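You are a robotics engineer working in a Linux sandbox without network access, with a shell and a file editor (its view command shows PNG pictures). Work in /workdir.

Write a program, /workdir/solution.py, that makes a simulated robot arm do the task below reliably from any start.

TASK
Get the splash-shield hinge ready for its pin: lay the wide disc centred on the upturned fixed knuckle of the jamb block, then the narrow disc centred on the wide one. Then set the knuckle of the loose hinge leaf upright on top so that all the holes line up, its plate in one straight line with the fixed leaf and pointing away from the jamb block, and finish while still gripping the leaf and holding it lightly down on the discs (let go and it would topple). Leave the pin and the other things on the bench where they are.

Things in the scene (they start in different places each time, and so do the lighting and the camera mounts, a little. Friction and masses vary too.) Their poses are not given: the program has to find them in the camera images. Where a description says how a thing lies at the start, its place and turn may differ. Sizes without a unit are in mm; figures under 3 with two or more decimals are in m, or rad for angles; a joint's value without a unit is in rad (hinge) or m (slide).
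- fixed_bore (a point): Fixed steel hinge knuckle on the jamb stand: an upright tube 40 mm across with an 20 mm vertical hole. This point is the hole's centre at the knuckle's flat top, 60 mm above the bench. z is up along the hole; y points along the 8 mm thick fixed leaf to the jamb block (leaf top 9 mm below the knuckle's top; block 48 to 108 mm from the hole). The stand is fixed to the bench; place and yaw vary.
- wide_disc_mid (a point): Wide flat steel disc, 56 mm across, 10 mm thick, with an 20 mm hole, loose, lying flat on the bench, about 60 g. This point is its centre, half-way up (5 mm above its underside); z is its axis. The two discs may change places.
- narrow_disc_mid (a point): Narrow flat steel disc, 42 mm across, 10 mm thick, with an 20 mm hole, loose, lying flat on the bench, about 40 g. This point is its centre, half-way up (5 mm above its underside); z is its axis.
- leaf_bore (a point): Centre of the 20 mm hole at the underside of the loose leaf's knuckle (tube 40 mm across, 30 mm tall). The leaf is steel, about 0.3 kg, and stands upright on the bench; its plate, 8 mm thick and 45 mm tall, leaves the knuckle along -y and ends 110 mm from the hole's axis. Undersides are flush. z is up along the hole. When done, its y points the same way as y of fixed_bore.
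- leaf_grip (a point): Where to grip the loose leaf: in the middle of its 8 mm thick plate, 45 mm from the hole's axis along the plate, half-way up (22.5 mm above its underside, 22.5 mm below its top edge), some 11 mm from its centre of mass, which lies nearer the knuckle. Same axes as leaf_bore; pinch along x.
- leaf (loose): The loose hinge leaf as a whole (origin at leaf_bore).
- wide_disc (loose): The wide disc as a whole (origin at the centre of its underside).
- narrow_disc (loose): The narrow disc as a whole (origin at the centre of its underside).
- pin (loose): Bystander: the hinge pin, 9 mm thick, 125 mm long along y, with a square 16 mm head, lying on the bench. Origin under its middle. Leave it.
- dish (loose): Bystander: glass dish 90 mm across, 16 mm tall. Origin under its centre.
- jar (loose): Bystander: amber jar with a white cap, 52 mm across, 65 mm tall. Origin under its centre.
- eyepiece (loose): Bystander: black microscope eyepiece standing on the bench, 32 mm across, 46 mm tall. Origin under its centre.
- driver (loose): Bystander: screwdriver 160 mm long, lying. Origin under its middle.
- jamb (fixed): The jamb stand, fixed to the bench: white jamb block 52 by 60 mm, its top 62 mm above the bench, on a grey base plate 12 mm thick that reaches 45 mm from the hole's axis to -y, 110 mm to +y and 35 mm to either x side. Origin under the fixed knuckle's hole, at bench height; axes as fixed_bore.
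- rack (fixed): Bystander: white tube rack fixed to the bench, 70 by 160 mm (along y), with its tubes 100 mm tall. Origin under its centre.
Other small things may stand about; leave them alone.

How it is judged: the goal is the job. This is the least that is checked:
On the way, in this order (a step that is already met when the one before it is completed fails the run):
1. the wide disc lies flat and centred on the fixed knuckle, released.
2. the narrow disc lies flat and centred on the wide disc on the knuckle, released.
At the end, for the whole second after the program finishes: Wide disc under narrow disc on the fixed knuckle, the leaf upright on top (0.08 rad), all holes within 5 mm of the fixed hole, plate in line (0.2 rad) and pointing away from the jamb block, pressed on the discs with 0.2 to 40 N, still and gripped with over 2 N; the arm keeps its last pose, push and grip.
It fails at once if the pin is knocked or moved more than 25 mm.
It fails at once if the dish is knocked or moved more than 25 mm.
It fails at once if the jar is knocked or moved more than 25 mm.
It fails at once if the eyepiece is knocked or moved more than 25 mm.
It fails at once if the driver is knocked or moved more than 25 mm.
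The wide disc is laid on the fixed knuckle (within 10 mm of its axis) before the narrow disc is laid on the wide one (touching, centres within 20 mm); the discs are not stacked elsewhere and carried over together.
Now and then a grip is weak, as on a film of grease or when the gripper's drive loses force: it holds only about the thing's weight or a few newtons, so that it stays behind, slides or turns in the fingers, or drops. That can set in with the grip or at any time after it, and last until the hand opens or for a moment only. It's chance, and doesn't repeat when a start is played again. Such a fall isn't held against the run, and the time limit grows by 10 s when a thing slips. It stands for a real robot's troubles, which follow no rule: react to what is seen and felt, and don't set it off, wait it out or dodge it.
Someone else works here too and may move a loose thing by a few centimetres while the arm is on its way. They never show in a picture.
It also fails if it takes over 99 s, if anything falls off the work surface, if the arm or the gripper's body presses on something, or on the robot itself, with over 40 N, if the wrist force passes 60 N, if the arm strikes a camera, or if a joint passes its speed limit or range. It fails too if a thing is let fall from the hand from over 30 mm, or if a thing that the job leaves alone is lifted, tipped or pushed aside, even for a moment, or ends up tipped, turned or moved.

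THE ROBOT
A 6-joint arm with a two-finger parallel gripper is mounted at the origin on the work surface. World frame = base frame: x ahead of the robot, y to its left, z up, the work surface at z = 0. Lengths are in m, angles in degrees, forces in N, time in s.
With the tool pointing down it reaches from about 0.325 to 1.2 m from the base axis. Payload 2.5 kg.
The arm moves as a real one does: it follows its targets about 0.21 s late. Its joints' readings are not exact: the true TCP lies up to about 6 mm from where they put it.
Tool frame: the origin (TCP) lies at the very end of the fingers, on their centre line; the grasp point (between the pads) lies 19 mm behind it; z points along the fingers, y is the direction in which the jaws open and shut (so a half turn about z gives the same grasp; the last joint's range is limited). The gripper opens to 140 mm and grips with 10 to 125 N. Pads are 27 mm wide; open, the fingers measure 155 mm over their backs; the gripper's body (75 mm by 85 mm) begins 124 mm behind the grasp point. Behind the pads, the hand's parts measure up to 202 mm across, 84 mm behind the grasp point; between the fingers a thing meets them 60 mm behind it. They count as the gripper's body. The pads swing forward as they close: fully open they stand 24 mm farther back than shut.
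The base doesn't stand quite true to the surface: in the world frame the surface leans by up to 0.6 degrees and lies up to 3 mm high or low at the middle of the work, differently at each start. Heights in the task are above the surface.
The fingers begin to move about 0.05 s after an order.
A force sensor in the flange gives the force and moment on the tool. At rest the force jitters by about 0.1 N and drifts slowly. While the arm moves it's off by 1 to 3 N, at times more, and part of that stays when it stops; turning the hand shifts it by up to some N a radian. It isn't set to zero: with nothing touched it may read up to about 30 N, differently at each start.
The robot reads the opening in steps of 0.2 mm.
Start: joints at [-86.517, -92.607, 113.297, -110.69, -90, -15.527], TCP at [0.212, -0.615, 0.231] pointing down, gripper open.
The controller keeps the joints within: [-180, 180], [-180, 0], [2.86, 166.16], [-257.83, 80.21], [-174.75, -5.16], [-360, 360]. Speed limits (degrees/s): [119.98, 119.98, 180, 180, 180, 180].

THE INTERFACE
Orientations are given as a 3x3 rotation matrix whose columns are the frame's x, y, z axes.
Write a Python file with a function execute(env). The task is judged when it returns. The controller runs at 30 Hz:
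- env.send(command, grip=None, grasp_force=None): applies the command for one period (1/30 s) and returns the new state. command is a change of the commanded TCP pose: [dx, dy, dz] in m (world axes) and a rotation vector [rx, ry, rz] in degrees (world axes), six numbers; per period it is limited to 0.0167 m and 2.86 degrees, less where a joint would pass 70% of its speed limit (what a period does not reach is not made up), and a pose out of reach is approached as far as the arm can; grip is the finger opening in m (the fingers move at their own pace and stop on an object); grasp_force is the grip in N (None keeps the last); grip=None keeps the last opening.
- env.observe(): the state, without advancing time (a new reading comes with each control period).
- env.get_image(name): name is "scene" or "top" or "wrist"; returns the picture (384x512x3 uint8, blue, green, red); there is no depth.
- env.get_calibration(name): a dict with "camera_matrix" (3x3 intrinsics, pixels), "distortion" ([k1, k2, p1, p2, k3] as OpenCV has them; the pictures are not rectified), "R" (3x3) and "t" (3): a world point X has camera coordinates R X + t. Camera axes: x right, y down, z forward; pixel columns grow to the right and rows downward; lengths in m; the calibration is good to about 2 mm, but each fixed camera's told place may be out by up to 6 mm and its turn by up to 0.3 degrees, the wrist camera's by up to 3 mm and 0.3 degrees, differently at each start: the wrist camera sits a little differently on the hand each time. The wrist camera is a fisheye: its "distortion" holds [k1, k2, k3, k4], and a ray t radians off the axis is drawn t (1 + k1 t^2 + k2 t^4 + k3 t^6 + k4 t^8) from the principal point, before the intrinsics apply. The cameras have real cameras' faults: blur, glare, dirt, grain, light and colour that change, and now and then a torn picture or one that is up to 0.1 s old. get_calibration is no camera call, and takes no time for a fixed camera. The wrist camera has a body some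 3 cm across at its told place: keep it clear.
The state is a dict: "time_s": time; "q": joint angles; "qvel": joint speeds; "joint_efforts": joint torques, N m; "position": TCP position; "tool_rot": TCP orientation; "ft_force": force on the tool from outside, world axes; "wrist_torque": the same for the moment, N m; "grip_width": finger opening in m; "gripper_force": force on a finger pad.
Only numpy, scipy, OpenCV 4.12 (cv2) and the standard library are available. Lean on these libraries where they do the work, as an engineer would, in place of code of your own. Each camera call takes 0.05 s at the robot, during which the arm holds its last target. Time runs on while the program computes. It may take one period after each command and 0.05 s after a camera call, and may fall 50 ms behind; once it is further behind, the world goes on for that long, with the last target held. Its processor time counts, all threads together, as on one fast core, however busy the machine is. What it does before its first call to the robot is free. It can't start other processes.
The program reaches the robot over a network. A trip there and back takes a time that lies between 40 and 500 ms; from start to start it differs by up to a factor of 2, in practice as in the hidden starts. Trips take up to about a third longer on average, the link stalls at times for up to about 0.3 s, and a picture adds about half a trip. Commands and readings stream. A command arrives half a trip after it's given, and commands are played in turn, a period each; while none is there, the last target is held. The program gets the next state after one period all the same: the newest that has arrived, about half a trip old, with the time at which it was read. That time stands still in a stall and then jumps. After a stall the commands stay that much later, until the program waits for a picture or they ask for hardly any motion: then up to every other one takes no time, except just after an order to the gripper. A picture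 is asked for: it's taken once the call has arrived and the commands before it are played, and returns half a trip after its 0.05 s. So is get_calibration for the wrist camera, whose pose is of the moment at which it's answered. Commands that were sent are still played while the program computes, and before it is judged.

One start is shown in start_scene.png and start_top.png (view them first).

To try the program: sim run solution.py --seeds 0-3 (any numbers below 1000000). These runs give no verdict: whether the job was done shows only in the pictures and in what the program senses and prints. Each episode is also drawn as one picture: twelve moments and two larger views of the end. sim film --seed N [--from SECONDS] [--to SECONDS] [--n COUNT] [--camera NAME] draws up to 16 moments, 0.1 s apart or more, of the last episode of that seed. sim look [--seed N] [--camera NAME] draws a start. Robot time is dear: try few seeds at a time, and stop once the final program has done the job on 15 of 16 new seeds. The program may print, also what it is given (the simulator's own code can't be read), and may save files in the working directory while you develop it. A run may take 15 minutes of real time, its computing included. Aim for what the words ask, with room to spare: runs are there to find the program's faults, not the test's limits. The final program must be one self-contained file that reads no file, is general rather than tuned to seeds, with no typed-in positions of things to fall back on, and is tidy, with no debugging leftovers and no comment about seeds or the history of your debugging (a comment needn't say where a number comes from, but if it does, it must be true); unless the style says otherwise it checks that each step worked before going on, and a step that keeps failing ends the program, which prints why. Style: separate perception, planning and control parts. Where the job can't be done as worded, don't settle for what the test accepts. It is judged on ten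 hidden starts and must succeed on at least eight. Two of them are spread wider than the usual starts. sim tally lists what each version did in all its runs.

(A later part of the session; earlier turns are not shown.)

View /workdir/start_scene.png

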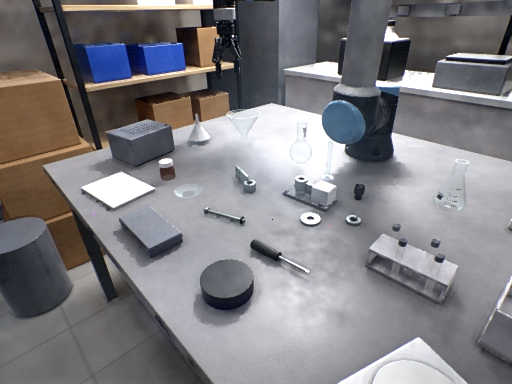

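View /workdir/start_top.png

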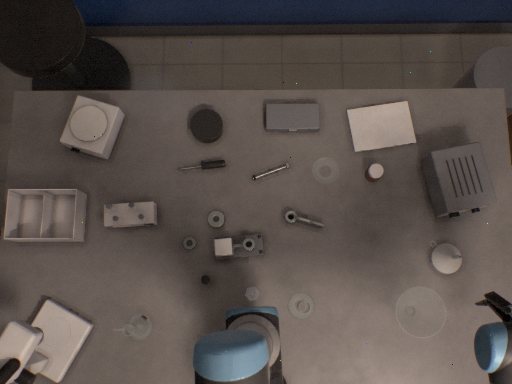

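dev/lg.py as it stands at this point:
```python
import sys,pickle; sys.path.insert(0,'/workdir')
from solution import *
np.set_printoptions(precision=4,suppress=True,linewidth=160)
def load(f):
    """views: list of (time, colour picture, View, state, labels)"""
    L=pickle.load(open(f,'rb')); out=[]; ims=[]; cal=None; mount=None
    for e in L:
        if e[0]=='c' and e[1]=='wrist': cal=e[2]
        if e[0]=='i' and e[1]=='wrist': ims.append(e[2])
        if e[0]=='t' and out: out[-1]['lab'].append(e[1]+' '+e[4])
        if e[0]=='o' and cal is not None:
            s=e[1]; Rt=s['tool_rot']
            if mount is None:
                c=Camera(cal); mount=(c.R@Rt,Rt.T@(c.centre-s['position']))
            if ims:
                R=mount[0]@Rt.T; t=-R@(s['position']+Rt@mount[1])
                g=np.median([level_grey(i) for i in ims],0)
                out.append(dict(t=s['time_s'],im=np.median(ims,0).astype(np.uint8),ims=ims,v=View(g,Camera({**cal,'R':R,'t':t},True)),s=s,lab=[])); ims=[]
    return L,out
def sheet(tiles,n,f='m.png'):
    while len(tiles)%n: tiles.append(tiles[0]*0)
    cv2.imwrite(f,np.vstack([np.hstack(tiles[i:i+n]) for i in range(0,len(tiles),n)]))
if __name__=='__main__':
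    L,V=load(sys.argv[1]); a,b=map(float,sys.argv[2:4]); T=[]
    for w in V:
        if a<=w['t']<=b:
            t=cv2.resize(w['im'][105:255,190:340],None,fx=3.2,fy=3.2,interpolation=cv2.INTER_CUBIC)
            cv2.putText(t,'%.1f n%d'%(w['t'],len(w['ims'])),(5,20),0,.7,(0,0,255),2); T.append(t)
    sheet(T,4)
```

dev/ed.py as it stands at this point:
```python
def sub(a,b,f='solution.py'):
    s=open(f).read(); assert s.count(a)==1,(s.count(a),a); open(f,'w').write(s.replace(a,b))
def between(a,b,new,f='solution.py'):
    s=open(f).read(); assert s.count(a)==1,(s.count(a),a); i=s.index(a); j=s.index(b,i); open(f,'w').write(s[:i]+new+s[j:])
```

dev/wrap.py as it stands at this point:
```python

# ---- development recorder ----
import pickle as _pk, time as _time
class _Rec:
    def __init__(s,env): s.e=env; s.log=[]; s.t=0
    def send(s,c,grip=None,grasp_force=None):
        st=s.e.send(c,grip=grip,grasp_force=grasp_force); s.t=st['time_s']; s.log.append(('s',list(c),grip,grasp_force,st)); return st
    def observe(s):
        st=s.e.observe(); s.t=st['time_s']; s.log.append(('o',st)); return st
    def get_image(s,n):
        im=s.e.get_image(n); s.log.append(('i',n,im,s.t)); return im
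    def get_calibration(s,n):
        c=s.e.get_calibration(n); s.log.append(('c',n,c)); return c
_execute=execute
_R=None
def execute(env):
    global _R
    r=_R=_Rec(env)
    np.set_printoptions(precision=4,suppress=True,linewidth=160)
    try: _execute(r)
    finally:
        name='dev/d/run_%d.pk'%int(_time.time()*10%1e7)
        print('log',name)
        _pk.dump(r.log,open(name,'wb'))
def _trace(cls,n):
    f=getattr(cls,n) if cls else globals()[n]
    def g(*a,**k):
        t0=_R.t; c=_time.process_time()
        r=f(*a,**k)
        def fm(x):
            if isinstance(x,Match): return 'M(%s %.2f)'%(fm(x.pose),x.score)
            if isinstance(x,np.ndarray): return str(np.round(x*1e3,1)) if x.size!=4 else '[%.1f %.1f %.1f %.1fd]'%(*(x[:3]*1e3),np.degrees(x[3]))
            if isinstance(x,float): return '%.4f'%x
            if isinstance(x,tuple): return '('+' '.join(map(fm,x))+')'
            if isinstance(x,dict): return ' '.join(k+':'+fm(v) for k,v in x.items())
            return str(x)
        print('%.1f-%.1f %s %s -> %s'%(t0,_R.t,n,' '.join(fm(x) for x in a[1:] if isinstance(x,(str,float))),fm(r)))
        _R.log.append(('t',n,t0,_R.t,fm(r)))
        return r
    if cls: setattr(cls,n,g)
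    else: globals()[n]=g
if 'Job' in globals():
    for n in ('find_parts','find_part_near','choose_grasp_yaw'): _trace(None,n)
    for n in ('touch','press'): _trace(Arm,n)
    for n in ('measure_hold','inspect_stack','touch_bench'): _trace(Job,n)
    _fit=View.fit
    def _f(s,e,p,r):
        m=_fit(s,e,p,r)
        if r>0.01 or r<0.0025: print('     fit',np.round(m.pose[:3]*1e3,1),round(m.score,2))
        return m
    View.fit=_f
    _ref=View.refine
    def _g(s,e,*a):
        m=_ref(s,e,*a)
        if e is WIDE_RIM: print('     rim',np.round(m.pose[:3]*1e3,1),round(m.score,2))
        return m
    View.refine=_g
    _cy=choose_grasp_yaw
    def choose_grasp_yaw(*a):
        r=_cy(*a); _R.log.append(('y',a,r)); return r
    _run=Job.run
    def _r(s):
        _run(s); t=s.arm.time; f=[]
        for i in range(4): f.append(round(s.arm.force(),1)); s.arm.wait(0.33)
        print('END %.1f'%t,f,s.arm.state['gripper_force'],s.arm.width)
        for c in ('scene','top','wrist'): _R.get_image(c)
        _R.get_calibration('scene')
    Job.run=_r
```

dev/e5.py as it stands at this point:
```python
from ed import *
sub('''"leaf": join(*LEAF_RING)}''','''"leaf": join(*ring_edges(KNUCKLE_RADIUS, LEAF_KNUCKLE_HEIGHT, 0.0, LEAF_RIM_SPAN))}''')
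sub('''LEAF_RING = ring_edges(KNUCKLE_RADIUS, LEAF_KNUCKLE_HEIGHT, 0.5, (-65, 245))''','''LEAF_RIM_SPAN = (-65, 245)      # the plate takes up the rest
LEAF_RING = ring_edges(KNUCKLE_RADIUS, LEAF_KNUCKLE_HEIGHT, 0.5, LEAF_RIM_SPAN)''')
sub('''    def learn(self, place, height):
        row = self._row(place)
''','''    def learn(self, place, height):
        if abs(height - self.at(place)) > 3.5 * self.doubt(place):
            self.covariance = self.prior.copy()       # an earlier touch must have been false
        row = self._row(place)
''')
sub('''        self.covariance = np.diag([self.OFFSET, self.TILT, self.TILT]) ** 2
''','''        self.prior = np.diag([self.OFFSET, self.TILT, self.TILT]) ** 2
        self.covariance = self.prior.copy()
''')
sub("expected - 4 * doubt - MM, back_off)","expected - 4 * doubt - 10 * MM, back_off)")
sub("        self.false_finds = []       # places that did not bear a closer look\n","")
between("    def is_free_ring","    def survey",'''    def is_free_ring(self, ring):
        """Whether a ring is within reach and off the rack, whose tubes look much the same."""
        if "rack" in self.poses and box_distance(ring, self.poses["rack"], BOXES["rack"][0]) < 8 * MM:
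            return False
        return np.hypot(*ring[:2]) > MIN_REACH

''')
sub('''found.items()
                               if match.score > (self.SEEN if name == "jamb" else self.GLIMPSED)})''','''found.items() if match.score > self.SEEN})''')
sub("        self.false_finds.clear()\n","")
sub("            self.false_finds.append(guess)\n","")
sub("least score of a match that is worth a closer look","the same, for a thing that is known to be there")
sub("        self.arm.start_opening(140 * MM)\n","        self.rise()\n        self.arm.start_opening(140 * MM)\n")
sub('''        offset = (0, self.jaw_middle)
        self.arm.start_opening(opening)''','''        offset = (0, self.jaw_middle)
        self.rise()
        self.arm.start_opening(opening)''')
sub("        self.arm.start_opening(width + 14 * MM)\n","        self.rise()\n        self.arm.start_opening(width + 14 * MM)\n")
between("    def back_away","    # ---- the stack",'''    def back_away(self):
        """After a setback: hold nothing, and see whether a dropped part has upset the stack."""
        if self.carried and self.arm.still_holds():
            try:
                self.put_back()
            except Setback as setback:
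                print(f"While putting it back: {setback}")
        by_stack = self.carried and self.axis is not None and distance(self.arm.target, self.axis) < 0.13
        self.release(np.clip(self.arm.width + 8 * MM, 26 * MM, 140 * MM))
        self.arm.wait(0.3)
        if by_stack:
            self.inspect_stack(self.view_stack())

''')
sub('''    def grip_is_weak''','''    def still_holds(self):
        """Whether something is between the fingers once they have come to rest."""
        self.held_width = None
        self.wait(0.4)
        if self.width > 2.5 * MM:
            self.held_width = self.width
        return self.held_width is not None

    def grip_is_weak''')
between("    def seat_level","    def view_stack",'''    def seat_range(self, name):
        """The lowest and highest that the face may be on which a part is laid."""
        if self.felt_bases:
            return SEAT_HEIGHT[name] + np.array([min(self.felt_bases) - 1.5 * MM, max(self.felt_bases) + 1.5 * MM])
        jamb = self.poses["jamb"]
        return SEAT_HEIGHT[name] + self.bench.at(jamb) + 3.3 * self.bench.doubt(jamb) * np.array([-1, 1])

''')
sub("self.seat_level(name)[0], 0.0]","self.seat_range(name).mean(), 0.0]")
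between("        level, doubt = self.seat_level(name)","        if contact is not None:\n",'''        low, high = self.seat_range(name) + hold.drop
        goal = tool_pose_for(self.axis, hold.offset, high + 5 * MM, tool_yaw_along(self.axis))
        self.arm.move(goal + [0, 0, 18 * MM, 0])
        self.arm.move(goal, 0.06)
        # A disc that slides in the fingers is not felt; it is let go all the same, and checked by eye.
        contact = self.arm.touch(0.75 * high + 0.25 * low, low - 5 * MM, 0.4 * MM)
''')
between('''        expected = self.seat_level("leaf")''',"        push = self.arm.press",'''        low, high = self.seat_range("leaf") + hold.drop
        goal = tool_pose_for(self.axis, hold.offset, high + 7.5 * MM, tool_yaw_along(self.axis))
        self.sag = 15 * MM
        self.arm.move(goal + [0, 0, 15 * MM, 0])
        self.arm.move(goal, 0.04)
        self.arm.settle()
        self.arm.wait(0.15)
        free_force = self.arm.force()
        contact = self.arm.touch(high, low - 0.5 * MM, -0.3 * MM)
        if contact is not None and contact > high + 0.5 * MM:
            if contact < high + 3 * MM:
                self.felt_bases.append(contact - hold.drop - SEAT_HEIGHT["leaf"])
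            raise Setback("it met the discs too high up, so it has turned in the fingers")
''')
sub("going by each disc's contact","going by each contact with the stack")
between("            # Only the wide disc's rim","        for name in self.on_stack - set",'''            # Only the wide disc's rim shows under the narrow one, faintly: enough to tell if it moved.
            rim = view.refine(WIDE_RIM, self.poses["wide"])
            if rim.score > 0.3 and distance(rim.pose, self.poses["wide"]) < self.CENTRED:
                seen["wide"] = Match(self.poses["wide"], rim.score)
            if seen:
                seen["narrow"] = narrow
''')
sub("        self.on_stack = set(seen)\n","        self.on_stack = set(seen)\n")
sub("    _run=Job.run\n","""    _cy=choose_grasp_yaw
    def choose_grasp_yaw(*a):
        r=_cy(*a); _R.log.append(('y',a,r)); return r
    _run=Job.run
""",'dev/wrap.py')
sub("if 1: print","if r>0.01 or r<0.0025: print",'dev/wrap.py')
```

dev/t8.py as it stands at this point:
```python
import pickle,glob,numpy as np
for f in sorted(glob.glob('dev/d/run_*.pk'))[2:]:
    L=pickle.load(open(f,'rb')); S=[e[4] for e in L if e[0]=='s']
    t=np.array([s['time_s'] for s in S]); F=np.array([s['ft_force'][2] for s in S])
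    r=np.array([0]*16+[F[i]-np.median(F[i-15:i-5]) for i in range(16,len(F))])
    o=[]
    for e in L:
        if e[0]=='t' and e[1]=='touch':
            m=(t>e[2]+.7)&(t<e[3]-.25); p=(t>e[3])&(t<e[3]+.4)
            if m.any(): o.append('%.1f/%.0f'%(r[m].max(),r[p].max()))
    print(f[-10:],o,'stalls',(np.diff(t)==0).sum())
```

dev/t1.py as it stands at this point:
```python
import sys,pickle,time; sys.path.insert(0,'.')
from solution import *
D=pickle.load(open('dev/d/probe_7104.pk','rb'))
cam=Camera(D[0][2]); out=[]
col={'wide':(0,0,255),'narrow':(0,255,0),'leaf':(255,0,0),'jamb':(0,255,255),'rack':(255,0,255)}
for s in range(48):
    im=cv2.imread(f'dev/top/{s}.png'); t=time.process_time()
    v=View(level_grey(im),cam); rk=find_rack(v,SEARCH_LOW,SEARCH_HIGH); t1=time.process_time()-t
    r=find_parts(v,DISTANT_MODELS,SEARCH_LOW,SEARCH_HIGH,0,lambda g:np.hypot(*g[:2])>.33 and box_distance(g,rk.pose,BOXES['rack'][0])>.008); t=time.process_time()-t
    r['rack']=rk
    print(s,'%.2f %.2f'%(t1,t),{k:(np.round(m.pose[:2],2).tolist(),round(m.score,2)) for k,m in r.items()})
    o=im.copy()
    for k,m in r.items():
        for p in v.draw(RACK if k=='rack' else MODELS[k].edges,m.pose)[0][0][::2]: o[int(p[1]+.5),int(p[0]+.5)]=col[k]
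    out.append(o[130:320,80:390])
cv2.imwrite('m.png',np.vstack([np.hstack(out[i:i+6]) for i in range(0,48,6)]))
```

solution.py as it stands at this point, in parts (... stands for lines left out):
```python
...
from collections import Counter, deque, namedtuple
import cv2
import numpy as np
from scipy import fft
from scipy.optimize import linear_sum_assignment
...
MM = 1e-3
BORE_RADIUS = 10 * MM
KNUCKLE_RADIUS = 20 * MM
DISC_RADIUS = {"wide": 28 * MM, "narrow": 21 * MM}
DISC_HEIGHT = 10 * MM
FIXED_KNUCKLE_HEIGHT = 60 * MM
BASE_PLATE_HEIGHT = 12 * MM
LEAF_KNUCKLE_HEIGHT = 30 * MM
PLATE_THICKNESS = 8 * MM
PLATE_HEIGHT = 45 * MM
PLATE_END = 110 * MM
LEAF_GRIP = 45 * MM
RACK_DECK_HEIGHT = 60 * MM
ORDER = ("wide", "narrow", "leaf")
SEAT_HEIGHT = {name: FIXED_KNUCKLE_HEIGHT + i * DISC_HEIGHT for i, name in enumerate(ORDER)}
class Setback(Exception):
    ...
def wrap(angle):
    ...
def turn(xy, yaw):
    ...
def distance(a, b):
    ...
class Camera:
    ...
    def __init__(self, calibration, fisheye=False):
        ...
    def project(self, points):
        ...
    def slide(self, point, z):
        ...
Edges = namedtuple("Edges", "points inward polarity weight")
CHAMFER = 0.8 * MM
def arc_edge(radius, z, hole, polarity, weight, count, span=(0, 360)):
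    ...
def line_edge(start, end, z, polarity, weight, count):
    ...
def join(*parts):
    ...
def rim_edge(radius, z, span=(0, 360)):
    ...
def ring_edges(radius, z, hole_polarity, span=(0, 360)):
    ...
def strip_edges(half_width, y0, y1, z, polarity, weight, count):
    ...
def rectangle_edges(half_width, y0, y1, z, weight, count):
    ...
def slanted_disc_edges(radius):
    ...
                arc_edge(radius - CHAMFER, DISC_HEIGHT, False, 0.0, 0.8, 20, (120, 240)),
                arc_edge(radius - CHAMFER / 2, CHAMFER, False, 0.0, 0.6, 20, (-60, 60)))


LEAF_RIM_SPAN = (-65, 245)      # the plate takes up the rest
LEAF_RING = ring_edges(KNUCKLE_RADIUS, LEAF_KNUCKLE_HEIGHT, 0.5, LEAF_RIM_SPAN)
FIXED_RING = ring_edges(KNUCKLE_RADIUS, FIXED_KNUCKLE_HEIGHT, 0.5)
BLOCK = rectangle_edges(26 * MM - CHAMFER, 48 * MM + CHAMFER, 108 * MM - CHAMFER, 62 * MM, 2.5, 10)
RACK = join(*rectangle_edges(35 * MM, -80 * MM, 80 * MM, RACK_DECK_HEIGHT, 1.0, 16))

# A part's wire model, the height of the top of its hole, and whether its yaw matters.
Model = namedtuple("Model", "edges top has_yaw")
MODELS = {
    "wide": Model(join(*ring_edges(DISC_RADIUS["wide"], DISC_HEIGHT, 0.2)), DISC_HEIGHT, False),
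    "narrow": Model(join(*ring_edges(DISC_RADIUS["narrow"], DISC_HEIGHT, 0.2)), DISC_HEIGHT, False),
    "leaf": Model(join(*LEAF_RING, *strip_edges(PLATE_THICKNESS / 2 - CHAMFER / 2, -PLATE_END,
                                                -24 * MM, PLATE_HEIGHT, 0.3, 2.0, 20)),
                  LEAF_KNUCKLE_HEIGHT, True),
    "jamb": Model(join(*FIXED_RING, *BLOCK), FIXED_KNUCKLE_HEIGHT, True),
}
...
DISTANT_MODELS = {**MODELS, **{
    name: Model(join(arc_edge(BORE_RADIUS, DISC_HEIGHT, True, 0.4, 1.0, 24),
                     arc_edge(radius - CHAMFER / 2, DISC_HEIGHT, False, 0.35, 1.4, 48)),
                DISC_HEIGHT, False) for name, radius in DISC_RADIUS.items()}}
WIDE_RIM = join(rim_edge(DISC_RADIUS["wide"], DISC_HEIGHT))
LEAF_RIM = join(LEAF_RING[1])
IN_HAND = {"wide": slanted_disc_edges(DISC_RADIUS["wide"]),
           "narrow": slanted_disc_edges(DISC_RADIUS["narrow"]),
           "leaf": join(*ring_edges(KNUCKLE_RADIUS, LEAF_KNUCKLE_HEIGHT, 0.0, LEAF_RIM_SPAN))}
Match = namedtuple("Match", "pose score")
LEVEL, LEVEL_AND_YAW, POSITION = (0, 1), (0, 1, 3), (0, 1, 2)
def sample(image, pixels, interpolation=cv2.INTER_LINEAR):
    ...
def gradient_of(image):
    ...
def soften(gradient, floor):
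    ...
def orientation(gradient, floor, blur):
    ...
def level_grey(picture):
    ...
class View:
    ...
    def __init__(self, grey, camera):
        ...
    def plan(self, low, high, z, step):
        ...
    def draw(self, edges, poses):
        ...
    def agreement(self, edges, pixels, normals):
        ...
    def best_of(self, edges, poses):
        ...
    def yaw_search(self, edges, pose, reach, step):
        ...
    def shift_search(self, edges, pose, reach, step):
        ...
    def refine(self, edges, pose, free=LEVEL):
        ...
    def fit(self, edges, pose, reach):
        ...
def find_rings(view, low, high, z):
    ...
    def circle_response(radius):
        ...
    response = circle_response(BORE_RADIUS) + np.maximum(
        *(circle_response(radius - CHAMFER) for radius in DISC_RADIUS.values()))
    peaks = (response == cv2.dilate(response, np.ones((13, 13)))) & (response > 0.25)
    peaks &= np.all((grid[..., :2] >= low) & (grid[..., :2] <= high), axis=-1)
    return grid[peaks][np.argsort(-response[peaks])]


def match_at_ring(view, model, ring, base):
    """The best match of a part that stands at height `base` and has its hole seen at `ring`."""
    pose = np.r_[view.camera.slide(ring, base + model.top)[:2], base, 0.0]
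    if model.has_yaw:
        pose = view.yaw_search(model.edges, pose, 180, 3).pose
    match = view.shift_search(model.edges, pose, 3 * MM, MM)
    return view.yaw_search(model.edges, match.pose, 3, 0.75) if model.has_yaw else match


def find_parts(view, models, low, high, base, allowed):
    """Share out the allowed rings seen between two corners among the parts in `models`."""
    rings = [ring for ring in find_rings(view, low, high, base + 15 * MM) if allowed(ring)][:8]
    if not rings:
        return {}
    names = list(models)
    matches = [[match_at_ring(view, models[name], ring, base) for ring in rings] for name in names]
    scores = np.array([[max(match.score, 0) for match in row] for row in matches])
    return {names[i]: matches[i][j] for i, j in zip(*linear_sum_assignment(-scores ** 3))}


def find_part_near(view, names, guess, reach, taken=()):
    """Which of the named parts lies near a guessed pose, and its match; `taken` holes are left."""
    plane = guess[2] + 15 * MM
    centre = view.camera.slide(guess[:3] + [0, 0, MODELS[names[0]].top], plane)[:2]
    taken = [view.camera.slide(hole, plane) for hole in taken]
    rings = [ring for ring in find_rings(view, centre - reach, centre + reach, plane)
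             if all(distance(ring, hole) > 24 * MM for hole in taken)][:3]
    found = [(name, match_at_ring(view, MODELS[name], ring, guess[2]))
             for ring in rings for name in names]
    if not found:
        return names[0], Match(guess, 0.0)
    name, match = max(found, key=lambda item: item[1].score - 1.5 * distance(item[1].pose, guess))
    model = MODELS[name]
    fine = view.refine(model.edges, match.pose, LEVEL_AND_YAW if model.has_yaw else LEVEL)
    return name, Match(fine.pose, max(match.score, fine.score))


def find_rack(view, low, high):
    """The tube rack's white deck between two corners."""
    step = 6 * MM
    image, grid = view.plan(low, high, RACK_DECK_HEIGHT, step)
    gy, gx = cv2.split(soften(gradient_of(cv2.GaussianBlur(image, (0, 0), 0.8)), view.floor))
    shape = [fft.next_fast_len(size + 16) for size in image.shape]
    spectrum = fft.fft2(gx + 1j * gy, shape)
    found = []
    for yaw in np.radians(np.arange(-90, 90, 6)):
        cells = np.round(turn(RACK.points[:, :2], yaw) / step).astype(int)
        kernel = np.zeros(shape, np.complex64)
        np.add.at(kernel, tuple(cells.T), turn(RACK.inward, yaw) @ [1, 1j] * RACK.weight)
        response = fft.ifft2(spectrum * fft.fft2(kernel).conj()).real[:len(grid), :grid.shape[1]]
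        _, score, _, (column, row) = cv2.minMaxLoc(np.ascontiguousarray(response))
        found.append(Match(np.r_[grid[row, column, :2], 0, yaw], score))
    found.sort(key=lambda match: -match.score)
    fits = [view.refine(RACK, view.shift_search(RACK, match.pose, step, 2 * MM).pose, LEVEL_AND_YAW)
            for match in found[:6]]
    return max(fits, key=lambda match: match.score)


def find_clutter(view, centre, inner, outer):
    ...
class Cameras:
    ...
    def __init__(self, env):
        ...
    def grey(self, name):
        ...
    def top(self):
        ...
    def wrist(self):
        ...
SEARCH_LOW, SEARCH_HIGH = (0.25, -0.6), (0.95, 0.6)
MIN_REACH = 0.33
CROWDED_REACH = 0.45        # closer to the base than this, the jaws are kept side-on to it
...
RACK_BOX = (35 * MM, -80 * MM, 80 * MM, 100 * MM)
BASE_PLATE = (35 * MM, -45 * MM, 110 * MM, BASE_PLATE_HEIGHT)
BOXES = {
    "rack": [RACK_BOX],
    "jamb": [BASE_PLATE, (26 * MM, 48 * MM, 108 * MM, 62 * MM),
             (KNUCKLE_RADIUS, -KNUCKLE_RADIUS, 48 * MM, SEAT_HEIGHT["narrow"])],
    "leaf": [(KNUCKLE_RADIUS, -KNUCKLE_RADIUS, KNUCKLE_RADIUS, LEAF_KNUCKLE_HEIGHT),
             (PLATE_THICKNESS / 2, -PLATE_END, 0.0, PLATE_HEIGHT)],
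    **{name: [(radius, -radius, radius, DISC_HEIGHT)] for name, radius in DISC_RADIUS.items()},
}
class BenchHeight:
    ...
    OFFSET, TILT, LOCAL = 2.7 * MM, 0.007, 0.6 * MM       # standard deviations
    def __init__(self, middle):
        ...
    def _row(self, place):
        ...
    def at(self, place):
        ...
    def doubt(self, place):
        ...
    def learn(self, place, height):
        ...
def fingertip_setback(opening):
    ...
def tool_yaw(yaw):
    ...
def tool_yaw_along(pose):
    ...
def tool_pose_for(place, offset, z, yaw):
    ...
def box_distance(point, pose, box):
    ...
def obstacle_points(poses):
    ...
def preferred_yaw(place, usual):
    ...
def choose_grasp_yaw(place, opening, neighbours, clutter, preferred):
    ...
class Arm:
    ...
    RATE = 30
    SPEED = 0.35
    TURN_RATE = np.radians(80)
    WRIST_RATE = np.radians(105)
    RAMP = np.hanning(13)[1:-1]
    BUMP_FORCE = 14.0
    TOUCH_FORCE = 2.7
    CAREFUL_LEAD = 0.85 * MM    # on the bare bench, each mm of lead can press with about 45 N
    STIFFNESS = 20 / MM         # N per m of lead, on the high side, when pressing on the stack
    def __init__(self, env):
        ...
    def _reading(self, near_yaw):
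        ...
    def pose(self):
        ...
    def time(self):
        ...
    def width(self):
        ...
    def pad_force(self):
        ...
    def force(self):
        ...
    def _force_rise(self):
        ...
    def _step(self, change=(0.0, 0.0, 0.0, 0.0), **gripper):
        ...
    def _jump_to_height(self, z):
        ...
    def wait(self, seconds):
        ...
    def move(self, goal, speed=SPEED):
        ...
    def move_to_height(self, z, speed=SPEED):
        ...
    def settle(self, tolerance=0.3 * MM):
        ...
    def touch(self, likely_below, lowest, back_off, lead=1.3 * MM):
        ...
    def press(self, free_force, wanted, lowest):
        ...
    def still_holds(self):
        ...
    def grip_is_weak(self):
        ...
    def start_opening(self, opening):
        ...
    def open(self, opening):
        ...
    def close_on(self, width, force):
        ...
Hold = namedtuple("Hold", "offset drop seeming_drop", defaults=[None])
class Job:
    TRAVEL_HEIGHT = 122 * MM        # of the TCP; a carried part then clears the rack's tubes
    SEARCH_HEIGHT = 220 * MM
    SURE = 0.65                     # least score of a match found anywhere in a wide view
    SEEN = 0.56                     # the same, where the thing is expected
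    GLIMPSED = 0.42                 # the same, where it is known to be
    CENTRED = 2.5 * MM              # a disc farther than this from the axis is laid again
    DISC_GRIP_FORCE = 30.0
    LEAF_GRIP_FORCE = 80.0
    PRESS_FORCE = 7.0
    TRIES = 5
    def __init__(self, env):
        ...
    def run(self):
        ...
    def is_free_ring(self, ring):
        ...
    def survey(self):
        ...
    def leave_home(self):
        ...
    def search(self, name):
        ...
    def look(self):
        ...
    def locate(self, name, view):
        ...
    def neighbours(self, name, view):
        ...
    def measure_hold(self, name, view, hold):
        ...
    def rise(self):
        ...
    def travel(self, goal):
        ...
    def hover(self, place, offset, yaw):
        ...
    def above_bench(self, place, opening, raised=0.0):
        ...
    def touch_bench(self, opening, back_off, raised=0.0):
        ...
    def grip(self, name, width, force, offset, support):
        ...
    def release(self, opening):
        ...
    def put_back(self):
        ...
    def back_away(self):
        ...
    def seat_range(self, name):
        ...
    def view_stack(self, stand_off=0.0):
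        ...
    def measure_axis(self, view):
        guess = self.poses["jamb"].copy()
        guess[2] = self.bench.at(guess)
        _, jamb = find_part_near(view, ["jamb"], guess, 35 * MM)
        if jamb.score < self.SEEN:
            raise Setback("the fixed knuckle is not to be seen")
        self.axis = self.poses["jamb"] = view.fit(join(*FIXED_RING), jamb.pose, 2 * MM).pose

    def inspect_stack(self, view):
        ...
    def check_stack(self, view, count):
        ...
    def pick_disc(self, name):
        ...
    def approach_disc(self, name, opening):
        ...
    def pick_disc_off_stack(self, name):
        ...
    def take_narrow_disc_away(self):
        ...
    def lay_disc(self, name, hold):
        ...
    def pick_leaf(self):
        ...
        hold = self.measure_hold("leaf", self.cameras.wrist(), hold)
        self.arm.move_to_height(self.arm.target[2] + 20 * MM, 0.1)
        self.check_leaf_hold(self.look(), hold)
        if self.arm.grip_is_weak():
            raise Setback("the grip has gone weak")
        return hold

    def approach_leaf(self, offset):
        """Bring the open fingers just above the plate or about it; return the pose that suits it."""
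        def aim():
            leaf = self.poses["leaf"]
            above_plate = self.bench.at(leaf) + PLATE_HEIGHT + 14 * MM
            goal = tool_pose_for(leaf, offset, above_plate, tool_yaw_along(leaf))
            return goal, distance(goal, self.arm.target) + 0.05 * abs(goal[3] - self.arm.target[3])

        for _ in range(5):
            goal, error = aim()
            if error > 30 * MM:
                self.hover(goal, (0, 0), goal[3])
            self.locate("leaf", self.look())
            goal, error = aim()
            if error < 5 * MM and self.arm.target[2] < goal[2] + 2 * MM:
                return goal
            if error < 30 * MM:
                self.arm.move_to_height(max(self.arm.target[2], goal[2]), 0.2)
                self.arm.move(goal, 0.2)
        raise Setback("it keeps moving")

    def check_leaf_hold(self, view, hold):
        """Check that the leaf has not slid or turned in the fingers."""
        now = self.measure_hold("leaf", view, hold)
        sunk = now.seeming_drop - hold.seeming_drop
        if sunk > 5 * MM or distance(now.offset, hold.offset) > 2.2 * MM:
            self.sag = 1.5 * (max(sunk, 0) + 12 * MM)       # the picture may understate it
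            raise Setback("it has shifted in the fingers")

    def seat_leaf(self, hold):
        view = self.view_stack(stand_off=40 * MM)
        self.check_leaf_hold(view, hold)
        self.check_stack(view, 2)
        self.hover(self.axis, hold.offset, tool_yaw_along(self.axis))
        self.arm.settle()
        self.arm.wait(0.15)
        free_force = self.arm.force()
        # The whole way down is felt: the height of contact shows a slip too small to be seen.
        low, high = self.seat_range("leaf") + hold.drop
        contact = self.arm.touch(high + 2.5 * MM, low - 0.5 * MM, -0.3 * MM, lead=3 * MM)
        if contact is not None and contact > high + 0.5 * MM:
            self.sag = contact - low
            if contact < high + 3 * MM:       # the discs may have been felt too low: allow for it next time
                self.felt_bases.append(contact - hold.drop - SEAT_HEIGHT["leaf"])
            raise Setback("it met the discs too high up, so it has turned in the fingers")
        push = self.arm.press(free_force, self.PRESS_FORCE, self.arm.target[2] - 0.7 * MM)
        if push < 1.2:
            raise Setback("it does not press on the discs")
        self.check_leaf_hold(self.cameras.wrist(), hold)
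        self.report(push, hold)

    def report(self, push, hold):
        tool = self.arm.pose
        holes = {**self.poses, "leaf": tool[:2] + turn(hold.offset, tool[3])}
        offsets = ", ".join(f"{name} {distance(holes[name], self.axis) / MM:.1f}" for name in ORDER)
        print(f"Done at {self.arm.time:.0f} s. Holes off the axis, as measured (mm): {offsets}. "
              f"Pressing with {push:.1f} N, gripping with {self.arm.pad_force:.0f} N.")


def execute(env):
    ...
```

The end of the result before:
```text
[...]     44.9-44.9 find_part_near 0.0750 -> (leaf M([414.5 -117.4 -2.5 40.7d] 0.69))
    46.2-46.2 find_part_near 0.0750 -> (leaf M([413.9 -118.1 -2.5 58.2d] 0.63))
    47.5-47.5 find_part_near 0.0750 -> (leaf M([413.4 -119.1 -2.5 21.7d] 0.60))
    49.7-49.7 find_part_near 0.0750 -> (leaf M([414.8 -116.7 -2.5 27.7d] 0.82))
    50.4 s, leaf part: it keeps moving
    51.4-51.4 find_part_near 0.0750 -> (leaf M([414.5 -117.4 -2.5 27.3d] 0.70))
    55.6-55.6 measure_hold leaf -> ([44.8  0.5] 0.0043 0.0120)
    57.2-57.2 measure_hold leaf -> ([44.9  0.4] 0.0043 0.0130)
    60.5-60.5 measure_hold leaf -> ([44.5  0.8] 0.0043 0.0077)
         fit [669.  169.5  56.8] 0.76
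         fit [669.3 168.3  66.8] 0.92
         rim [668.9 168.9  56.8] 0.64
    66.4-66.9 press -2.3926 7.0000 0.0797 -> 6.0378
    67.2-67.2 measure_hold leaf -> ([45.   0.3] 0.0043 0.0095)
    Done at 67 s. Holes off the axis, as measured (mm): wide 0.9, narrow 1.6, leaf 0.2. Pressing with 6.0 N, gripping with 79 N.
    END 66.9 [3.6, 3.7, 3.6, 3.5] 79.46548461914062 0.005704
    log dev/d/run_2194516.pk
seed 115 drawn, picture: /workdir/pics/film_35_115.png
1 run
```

```bash
cd /workdir; python3 - <<'E'
import sys; sys.path.insert(0,'dev')
from lg import *
T=[]
def tile(w,E,pose):
    im=cv2.resize(w['im'][70:270,165:365],None,fx=3.2,fy=3.2,interpolation=cv2.INTER_CUBIC)
    for p in w['v'].draw(E,np.array(pose))[0][0]: cv2.circle(im,(int((p[0]-165+.5)*3.2),int((p[1]-70+.5)*3.2)),1,(0,0,255),-1)
    T.append(im)
L,V=load('dev/d/run_2194441.pk')
w=[w for w in V if 16<w['t']<17][0]; v=w['v']
tile(w,MODELS['jamb'].edges,[.5766,.1781,-.0038,np.radians(-17)])
rings=find_rings(v,(.54,.14),(.62,.22),.0112); print(rings)
for r in rings: print(match_at_ring(v,MODELS['jamb'],r,-.0038))
for y in (-20,-18,-16,-14,124): print(y,v.best_of(MODELS['jamb'].edges,[[.5766,.1781,-.0038,np.radians(y)]]).score)
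L,V=load('dev/d/run_2194516.pk')
for w in V:
    if 43<w['t']<52 and len(T)<6: tile(w,MODELS['leaf'].edges,[.4145,-.1174,-.0025,np.radians(27.5)])
sheet(T,3)
E
```

View /workdir/m.png

```text
[[0.576  0.178  0.0112]
 [0.602  0.214  0.0112]
 [0.54   0.156  0.0112]
 [0.612  0.196  0.0112]
 [0.558  0.15   0.0112]]
Match(pose=array([ 0.5747,  0.1776, -0.0038, -0.3011]), score=0.7487196390785026)
Match(pose=array([ 0.5991,  0.2087, -0.0038, -2.8798]), score=0.30726607988177496)
Match(pose=array([ 0.5456,  0.1596, -0.0038,  2.3038]), score=0.213657877750798)
Match(pose=array([ 0.6057,  0.1971, -0.0038,  0.3142]), score=0.16880395651349644)
Match(pose=array([ 0.5621,  0.1514, -0.0038,  3.0369]), score=0.1564638615294496)
-20 0.49151063537706546
-18 0.5883641235460461
-16 0.7384875878119916
-14 0.3943008928002593
124 0.6016737442616353
```

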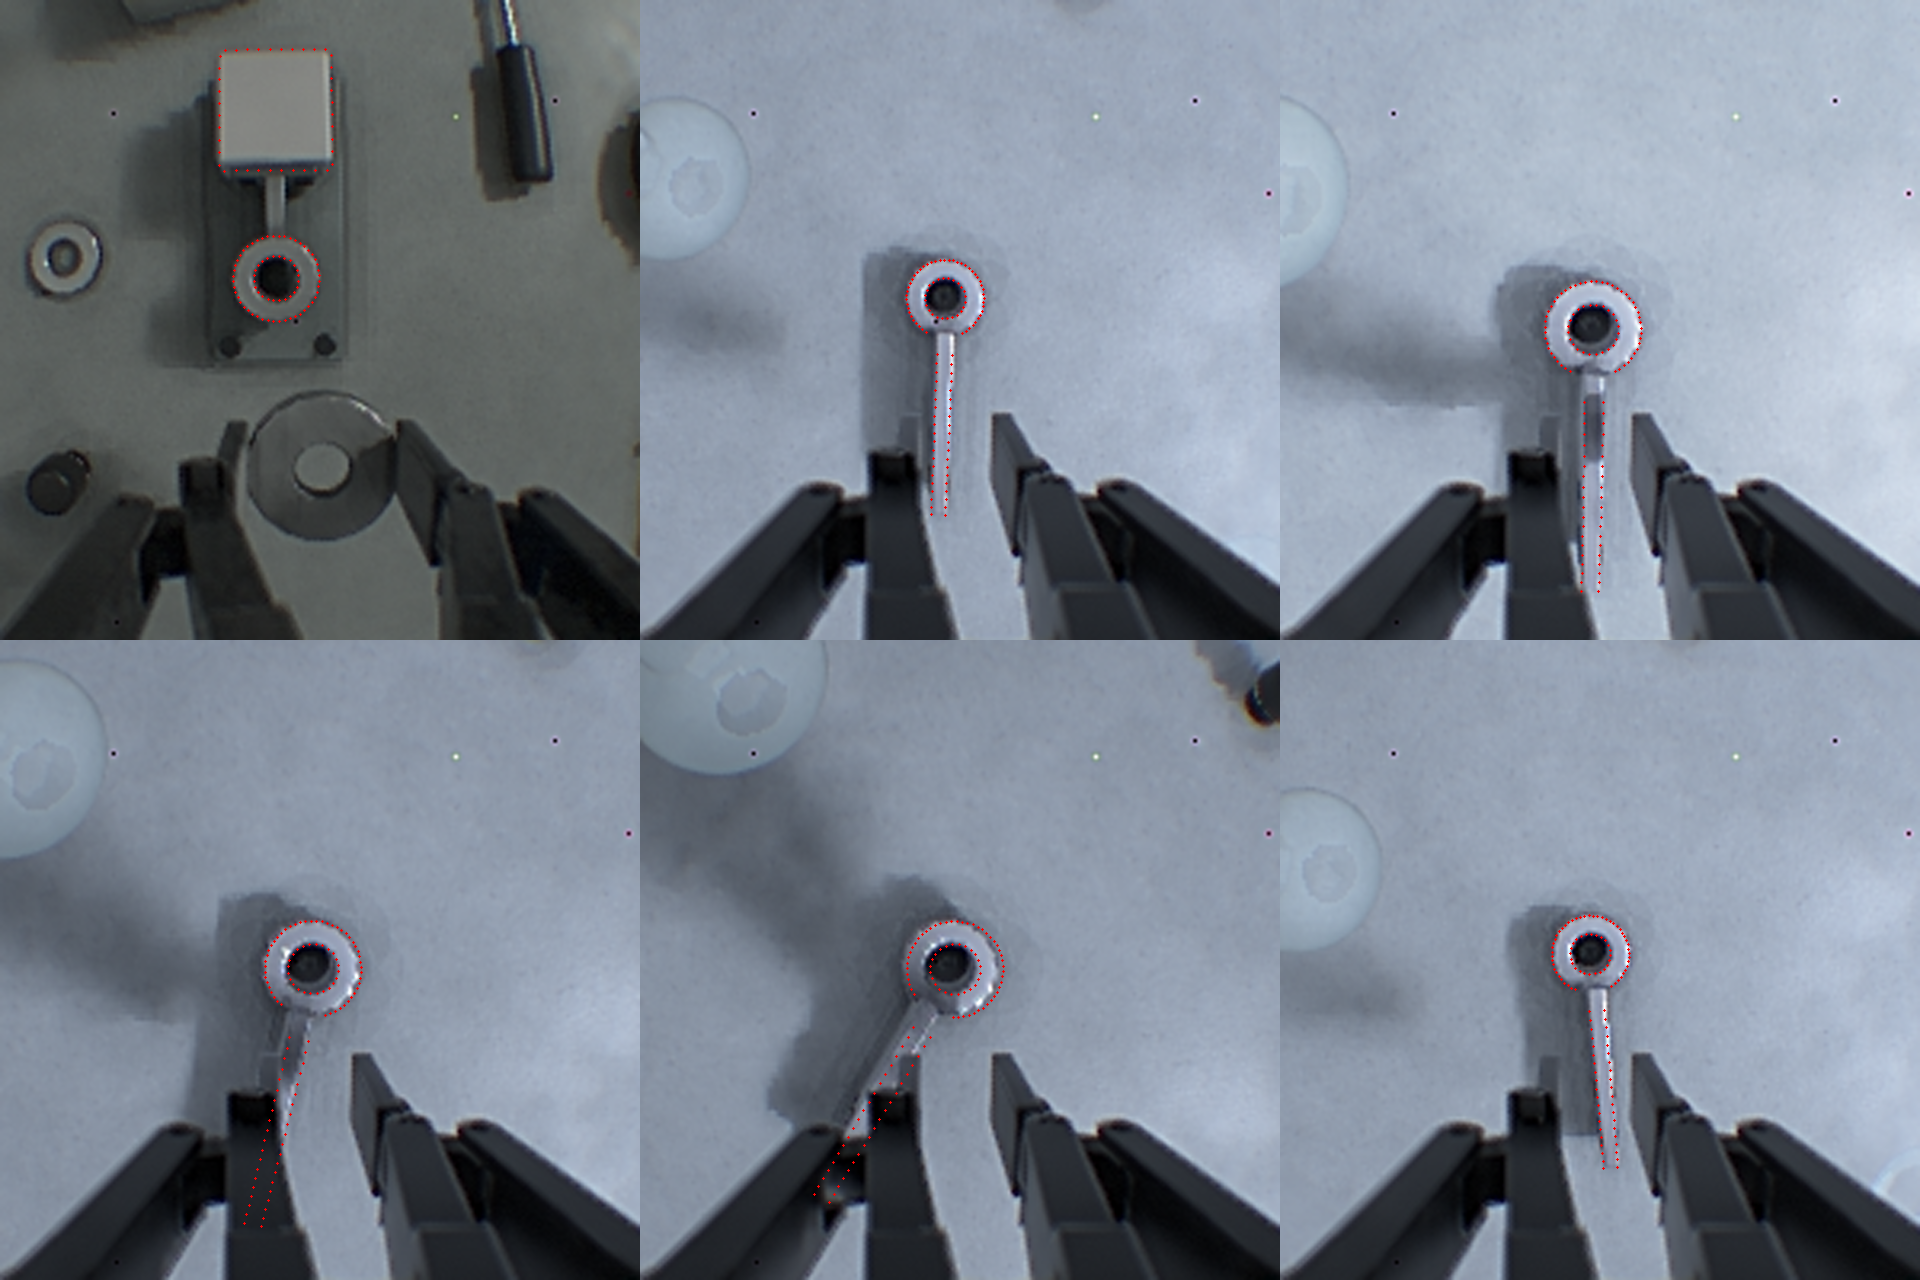

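```bash
cd /workdir; cat > dev/e8.py <<'E'
from ed import *
sub("BLOCK = rectangle_edges(26 * MM - CHAMFER, 48 * MM + CHAMFER, 108 * MM - CHAMFER, 62 * MM, 2.5, 10)",
    "BLOCK = rectangle_edges(24.5 * MM, 50 * MM, 106.5 * MM, 62 * MM, 2.5, 10)     # inside its rounded edges")
between("def match_at_ring(","def find_parts",'''def match_at_ring(view, model, ring, base, likely_yaw=None):
    """The best match of a part that stands at height `base` and has its hole seen at `ring`.

    Another yaw than `likely_yaw` is only believed if it fits clearly better.
    """
    pose = np.r_[view.camera.slide(ring, base + model.top)[:2], base, 0.0]
    if not model.has_yaw:
        return view.shift_search(model.edges, pose, 3 * MM, MM)

    def polish(start):
        shifted = view.shift_search(model.edges, start.pose, 3 * MM, MM)
        return view.yaw_search(model.edges, shifted.pose, 3, 0.5)

    # The closer the camera, the narrower the peak that the steps must not miss.
    match = polish(view.yaw_search(model.edges, pose, 180, 1 if view.camera.fisheye else 3))
    if likely_yaw is None:
        return match
    likely = polish(view.yaw_search(model.edges, pose + [0, 0, 0, likely_yaw], 5, 0.5))
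    return likely if likely.score > match.score - 0.08 else match


''')
sub("match_at_ring(view, MODELS[name], ring, guess[2]))","match_at_ring(view, MODELS[name], ring, guess[2], guess[3]))")
sub('''def find_rack(''','''def confirm_leaf(view, pose):
    """The leaf very near a known pose. Its yaw is hardly searched: fingers can pass for the plate."""
    knuckle = view.fit(IN_HAND["leaf"], pose, 12 * MM)
    turned = view.yaw_search(MODELS["leaf"].edges, knuckle.pose, 3, 0.5)
    return Match(turned.pose, min(knuckle.score, turned.score))


def find_rack(''')
sub('''        if jamb.score < self.SEEN:
            raise Setback("the fixed knuckle is not to be seen")''','''        if jamb.score < self.SURE or view.best_of(join(*BLOCK), [jamb.pose]).score < self.GLIMPSED:
            raise Setback("the fixed knuckle and its block are not clearly seen")''')
between("    def approach_leaf","    def check_leaf_hold",'''    def approach_leaf(self, offset):
        """Bring the open fingers just above the plate or about it; return the pose that suits it."""
        def aim(stand_off, height):
            leaf = self.poses["leaf"]
            return tool_pose_for(leaf, np.add(offset, [stand_off, 0]), self.bench.at(leaf) + height,
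                                 tool_yaw_along(leaf))

        above_plate = PLATE_HEIGHT + 14 * MM
        goal = aim(0, above_plate)
        already_there = distance(goal, self.arm.target) < 5 * MM and self.arm.target[2] < goal[2]
        for _ in range(4):
            if not already_there:
                # From farther back and higher up, the fingers hide none of the plate.
                self.travel(aim(40 * MM, self.TRAVEL_HEIGHT + 25 * MM))
                self.locate("leaf", self.look())
                self.travel(aim(0, self.TRAVEL_HEIGHT))
                self.arm.move(aim(0, above_plate), 0.2)
            already_there = False
            match = confirm_leaf(self.look(), self.poses["leaf"])
            if match.score > self.SEEN:
                self.poses["leaf"] = match.pose
                goal = aim(0, above_plate)
                _, across = turn(goal[:2] - self.arm.target[:2], -goal[3])
                if abs(across) < 4 * MM:
                    return goal
        raise Setback("the fingers could not be lined up with its plate")

''')
sub('''print(f"Done at {self.arm.time:.0f} s. Holes off the axis, as measured (mm): {offsets}. "
              f"Pressing''','''print(f"Done at {self.arm.time:.0f} s. Discs off the axis, as seen (mm): {offsets}. "
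              f"Pressing''')
between("    def report(self","        print(f\"Done",'''    def report(self, push):
        offsets = ", ".join(f"{name} {distance(self.poses[name], self.axis) / MM:.1f}" for name in DISC_RADIUS)
''')
sub("self.report(push, hold)","self.report(push)")
sub("'choose_grasp_yaw'): _trace","'choose_grasp_yaw','confirm_leaf'): _trace",'dev/wrap.py')
E
python3 dev/e8.py; cat > dev/t11.py <<'E'
from lg import *
import glob,re,time
def margin(v,E,pose):
    ys=np.radians(np.arange(0,360,1.)); sc=v.agreement(E,*v.draw(E,pose+np.outer(ys,[0,0,0,1])))
    return sc[np.abs(wrap(ys))>.15].max()
for f in sorted(glob.glob('dev/d/run_*.pk'))[2:]:
    L,V=load(f); o=[]
    top=[e for e in L if e[0]=='t' and e[1]=='find_parts'][0][4]
    def tp(n):
        x=list(map(float,re.search(n+r':M\(\[(\S+) (\S+) (\S+) (\S+)d',top).groups())); return np.r_[np.array(x[:3])*MM,np.radians(x[3])]
    leaf=None;n=0
    for w in V:
        for l in w['lab']:
            m=re.match(r'find_part_near \((jamb|leaf) M\(\[(\S+) (\S+) (\S+) (\S+)d',l)
            if not m: continue
            k=m[1]; v=w['v']; g=tp(k); g[2]=float(m[4])*MM
            if k=='jamb':
                t=time.process_time(); _,r=find_part_near(v,[k],g,.035); t=time.process_time()-t
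                o.append('J dy%.1f %.2f blk %.2f alt %.2f t%.1f'%(np.degrees(wrap(r.pose[3]-g[3])),r.score,v.best_of(join(*BLOCK),[r.pose]).score,margin(v,MODELS[k].edges,r.pose),t))
            elif leaf is None:
                _,r=find_part_near(v,[k],g,.075); leaf=r.pose
                o.append('L dy%.1f %.2f alt %.2f'%(np.degrees(wrap(r.pose[3]-g[3])),r.score,margin(v,MODELS[k].edges,r.pose)))
            elif n==0:
                n=1; r=confirm_leaf(v,leaf); o.append('C dy%.1f d%.1f %.2f off20: %.2f'%(np.degrees(wrap(r.pose[3]-leaf[3])),distance(r.pose,leaf)/MM,r.score,max(confirm_leaf(v,leaf+np.r_[turn([.02,0],a),0,0]).score for a in np.arange(0,6.2,.8))))
    print(f[-10:],' | '.join(o))
cam=Camera(pickle.load(open('dev/d/probe_7104.pk','rb'))[0][2]); R=[]
for s in range(48):
    v=View(level_grey(cv2.imread(f'dev/top/{s}.png')),cam); rk=find_rack(v,SEARCH_LOW,SEARCH_HIGH)
    r=find_parts(v,DISTANT_MODELS,SEARCH_LOW,SEARCH_HIGH,0,lambda g:np.hypot(*g[:2])>.33 and box_distance(g,rk.pose,RACK_BOX)>.008)
    R.append([(r[k].score,r[k].score-margin(v,MODELS[k].edges,r[k].pose),abs(np.degrees(wrap(r[k].pose[3])))) for k in ('jamb','leaf')])
print(np.min(R,0),np.max(R,0))
E
python3 dev/t11.py
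```

```text
2174624.pk J dy0.4 0.86 blk 0.91 alt 0.55 t0.0 | L dy-0.3 0.91 alt 0.63 | C dy-0.5 d0.3 0.85 off20: 0.85
2174684.pk J dy1.1 0.88 blk 0.93 alt 0.57 t0.0 | L dy0.1 0.87 alt 0.60 | C dy0.0 d0.4 0.77 off20: 0.77
2175549.pk J dy0.8 0.90 blk 0.95 alt 0.66 t0.1 | L dy-0.4 0.94 alt 0.71 | C dy0.0 d0.3 0.85 off20: 0.85
2178477.pk J dy-0.9 0.83 blk 0.86 alt 0.54 t0.1 | L dy-0.7 0.90 alt 0.58 | C dy0.0 d0.1 0.82 off20: 0.82
2178490.pk J dy-0.3 0.87 blk 0.90 alt 0.56 t0.1 | L dy0.2 0.87 alt 0.58 | C dy0.0 d0.5 0.79 off20: 0.79
2178516.pk J dy0.3 0.86 blk 0.94 alt 0.55 t0.1 | L dy-1.5 0.85 alt 0.62 | C dy0.0 d0.5 0.71 off20: 0.71
2178568.pk J dy0.9 0.88 blk 0.91 alt 0.54 t0.1 | L dy2.2 0.92 alt 0.73 | C dy0.0 d0.2 0.85 off20: 0.85
2181046.pk J dy-0.2 0.80 blk 0.87 alt 0.45 t0.1 | L dy-1.3 0.93 alt 0.64 | C dy0.0 d0.2 0.84 off20: 0.84
2181094.pk J dy0.6 0.81 blk 0.89 alt 0.48 t0.0 | L dy0.6 0.92 alt 0.68 | C dy0.0 d0.3 0.79 off20: 0.80
2181117.pk J dy0.0 0.91 blk 0.94 alt 0.62 t0.0 | L dy0.4 0.94 alt 0.67 | C dy0.0 d0.6 0.84 off20: 0.85
2181637.pk J dy-0.4 0.85 blk 0.72 alt 0.59 t0.1 | L dy-0.1 0.87 alt 0.60 | C dy0.0 d0.4 0.78 off20: 0.79
2183682.pk J dy-0.5 0.87 blk 0.70 alt 0.57 t0.0 | L dy-1.0 0.84 alt 0.66 | C dy0.0 d0.2 0.72 off20: 0.72
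2183970.pk J dy0.2 0.93 blk 0.95 alt 0.60 t0.1 | L dy-1.5 0.92 alt 0.72 | C dy0.0 d0.2 0.79 off20: 0.80
2184090.pk J dy0.3 0.87 blk 0.91 alt 0.60 t0.1 | L dy0.5 0.92 alt 0.68 | C dy0.0 d0.3 0.82 off20: 0.83
2194441.pk J dy0.6 0.87 blk 0.85 alt 0.60 t0.1 | L dy-1.4 0.81 alt 0.64 | C dy-0.5 d0.6 0.72 off20: 0.72
2194516.pk J dy-0.5 0.89 blk 0.93 alt 0.58 t0.1 | L dy-1.4 0.86 alt 0.68 | C dy0.5 d0.2 0.71 off20: 0.71
[[0.8465 0.1361 0.    ]
 [0.7365 0.1569 0.5   ]] [[ 0.9478  0.3303 21.    ]
 [ 0.9604  0.3371 57.    ]]
```

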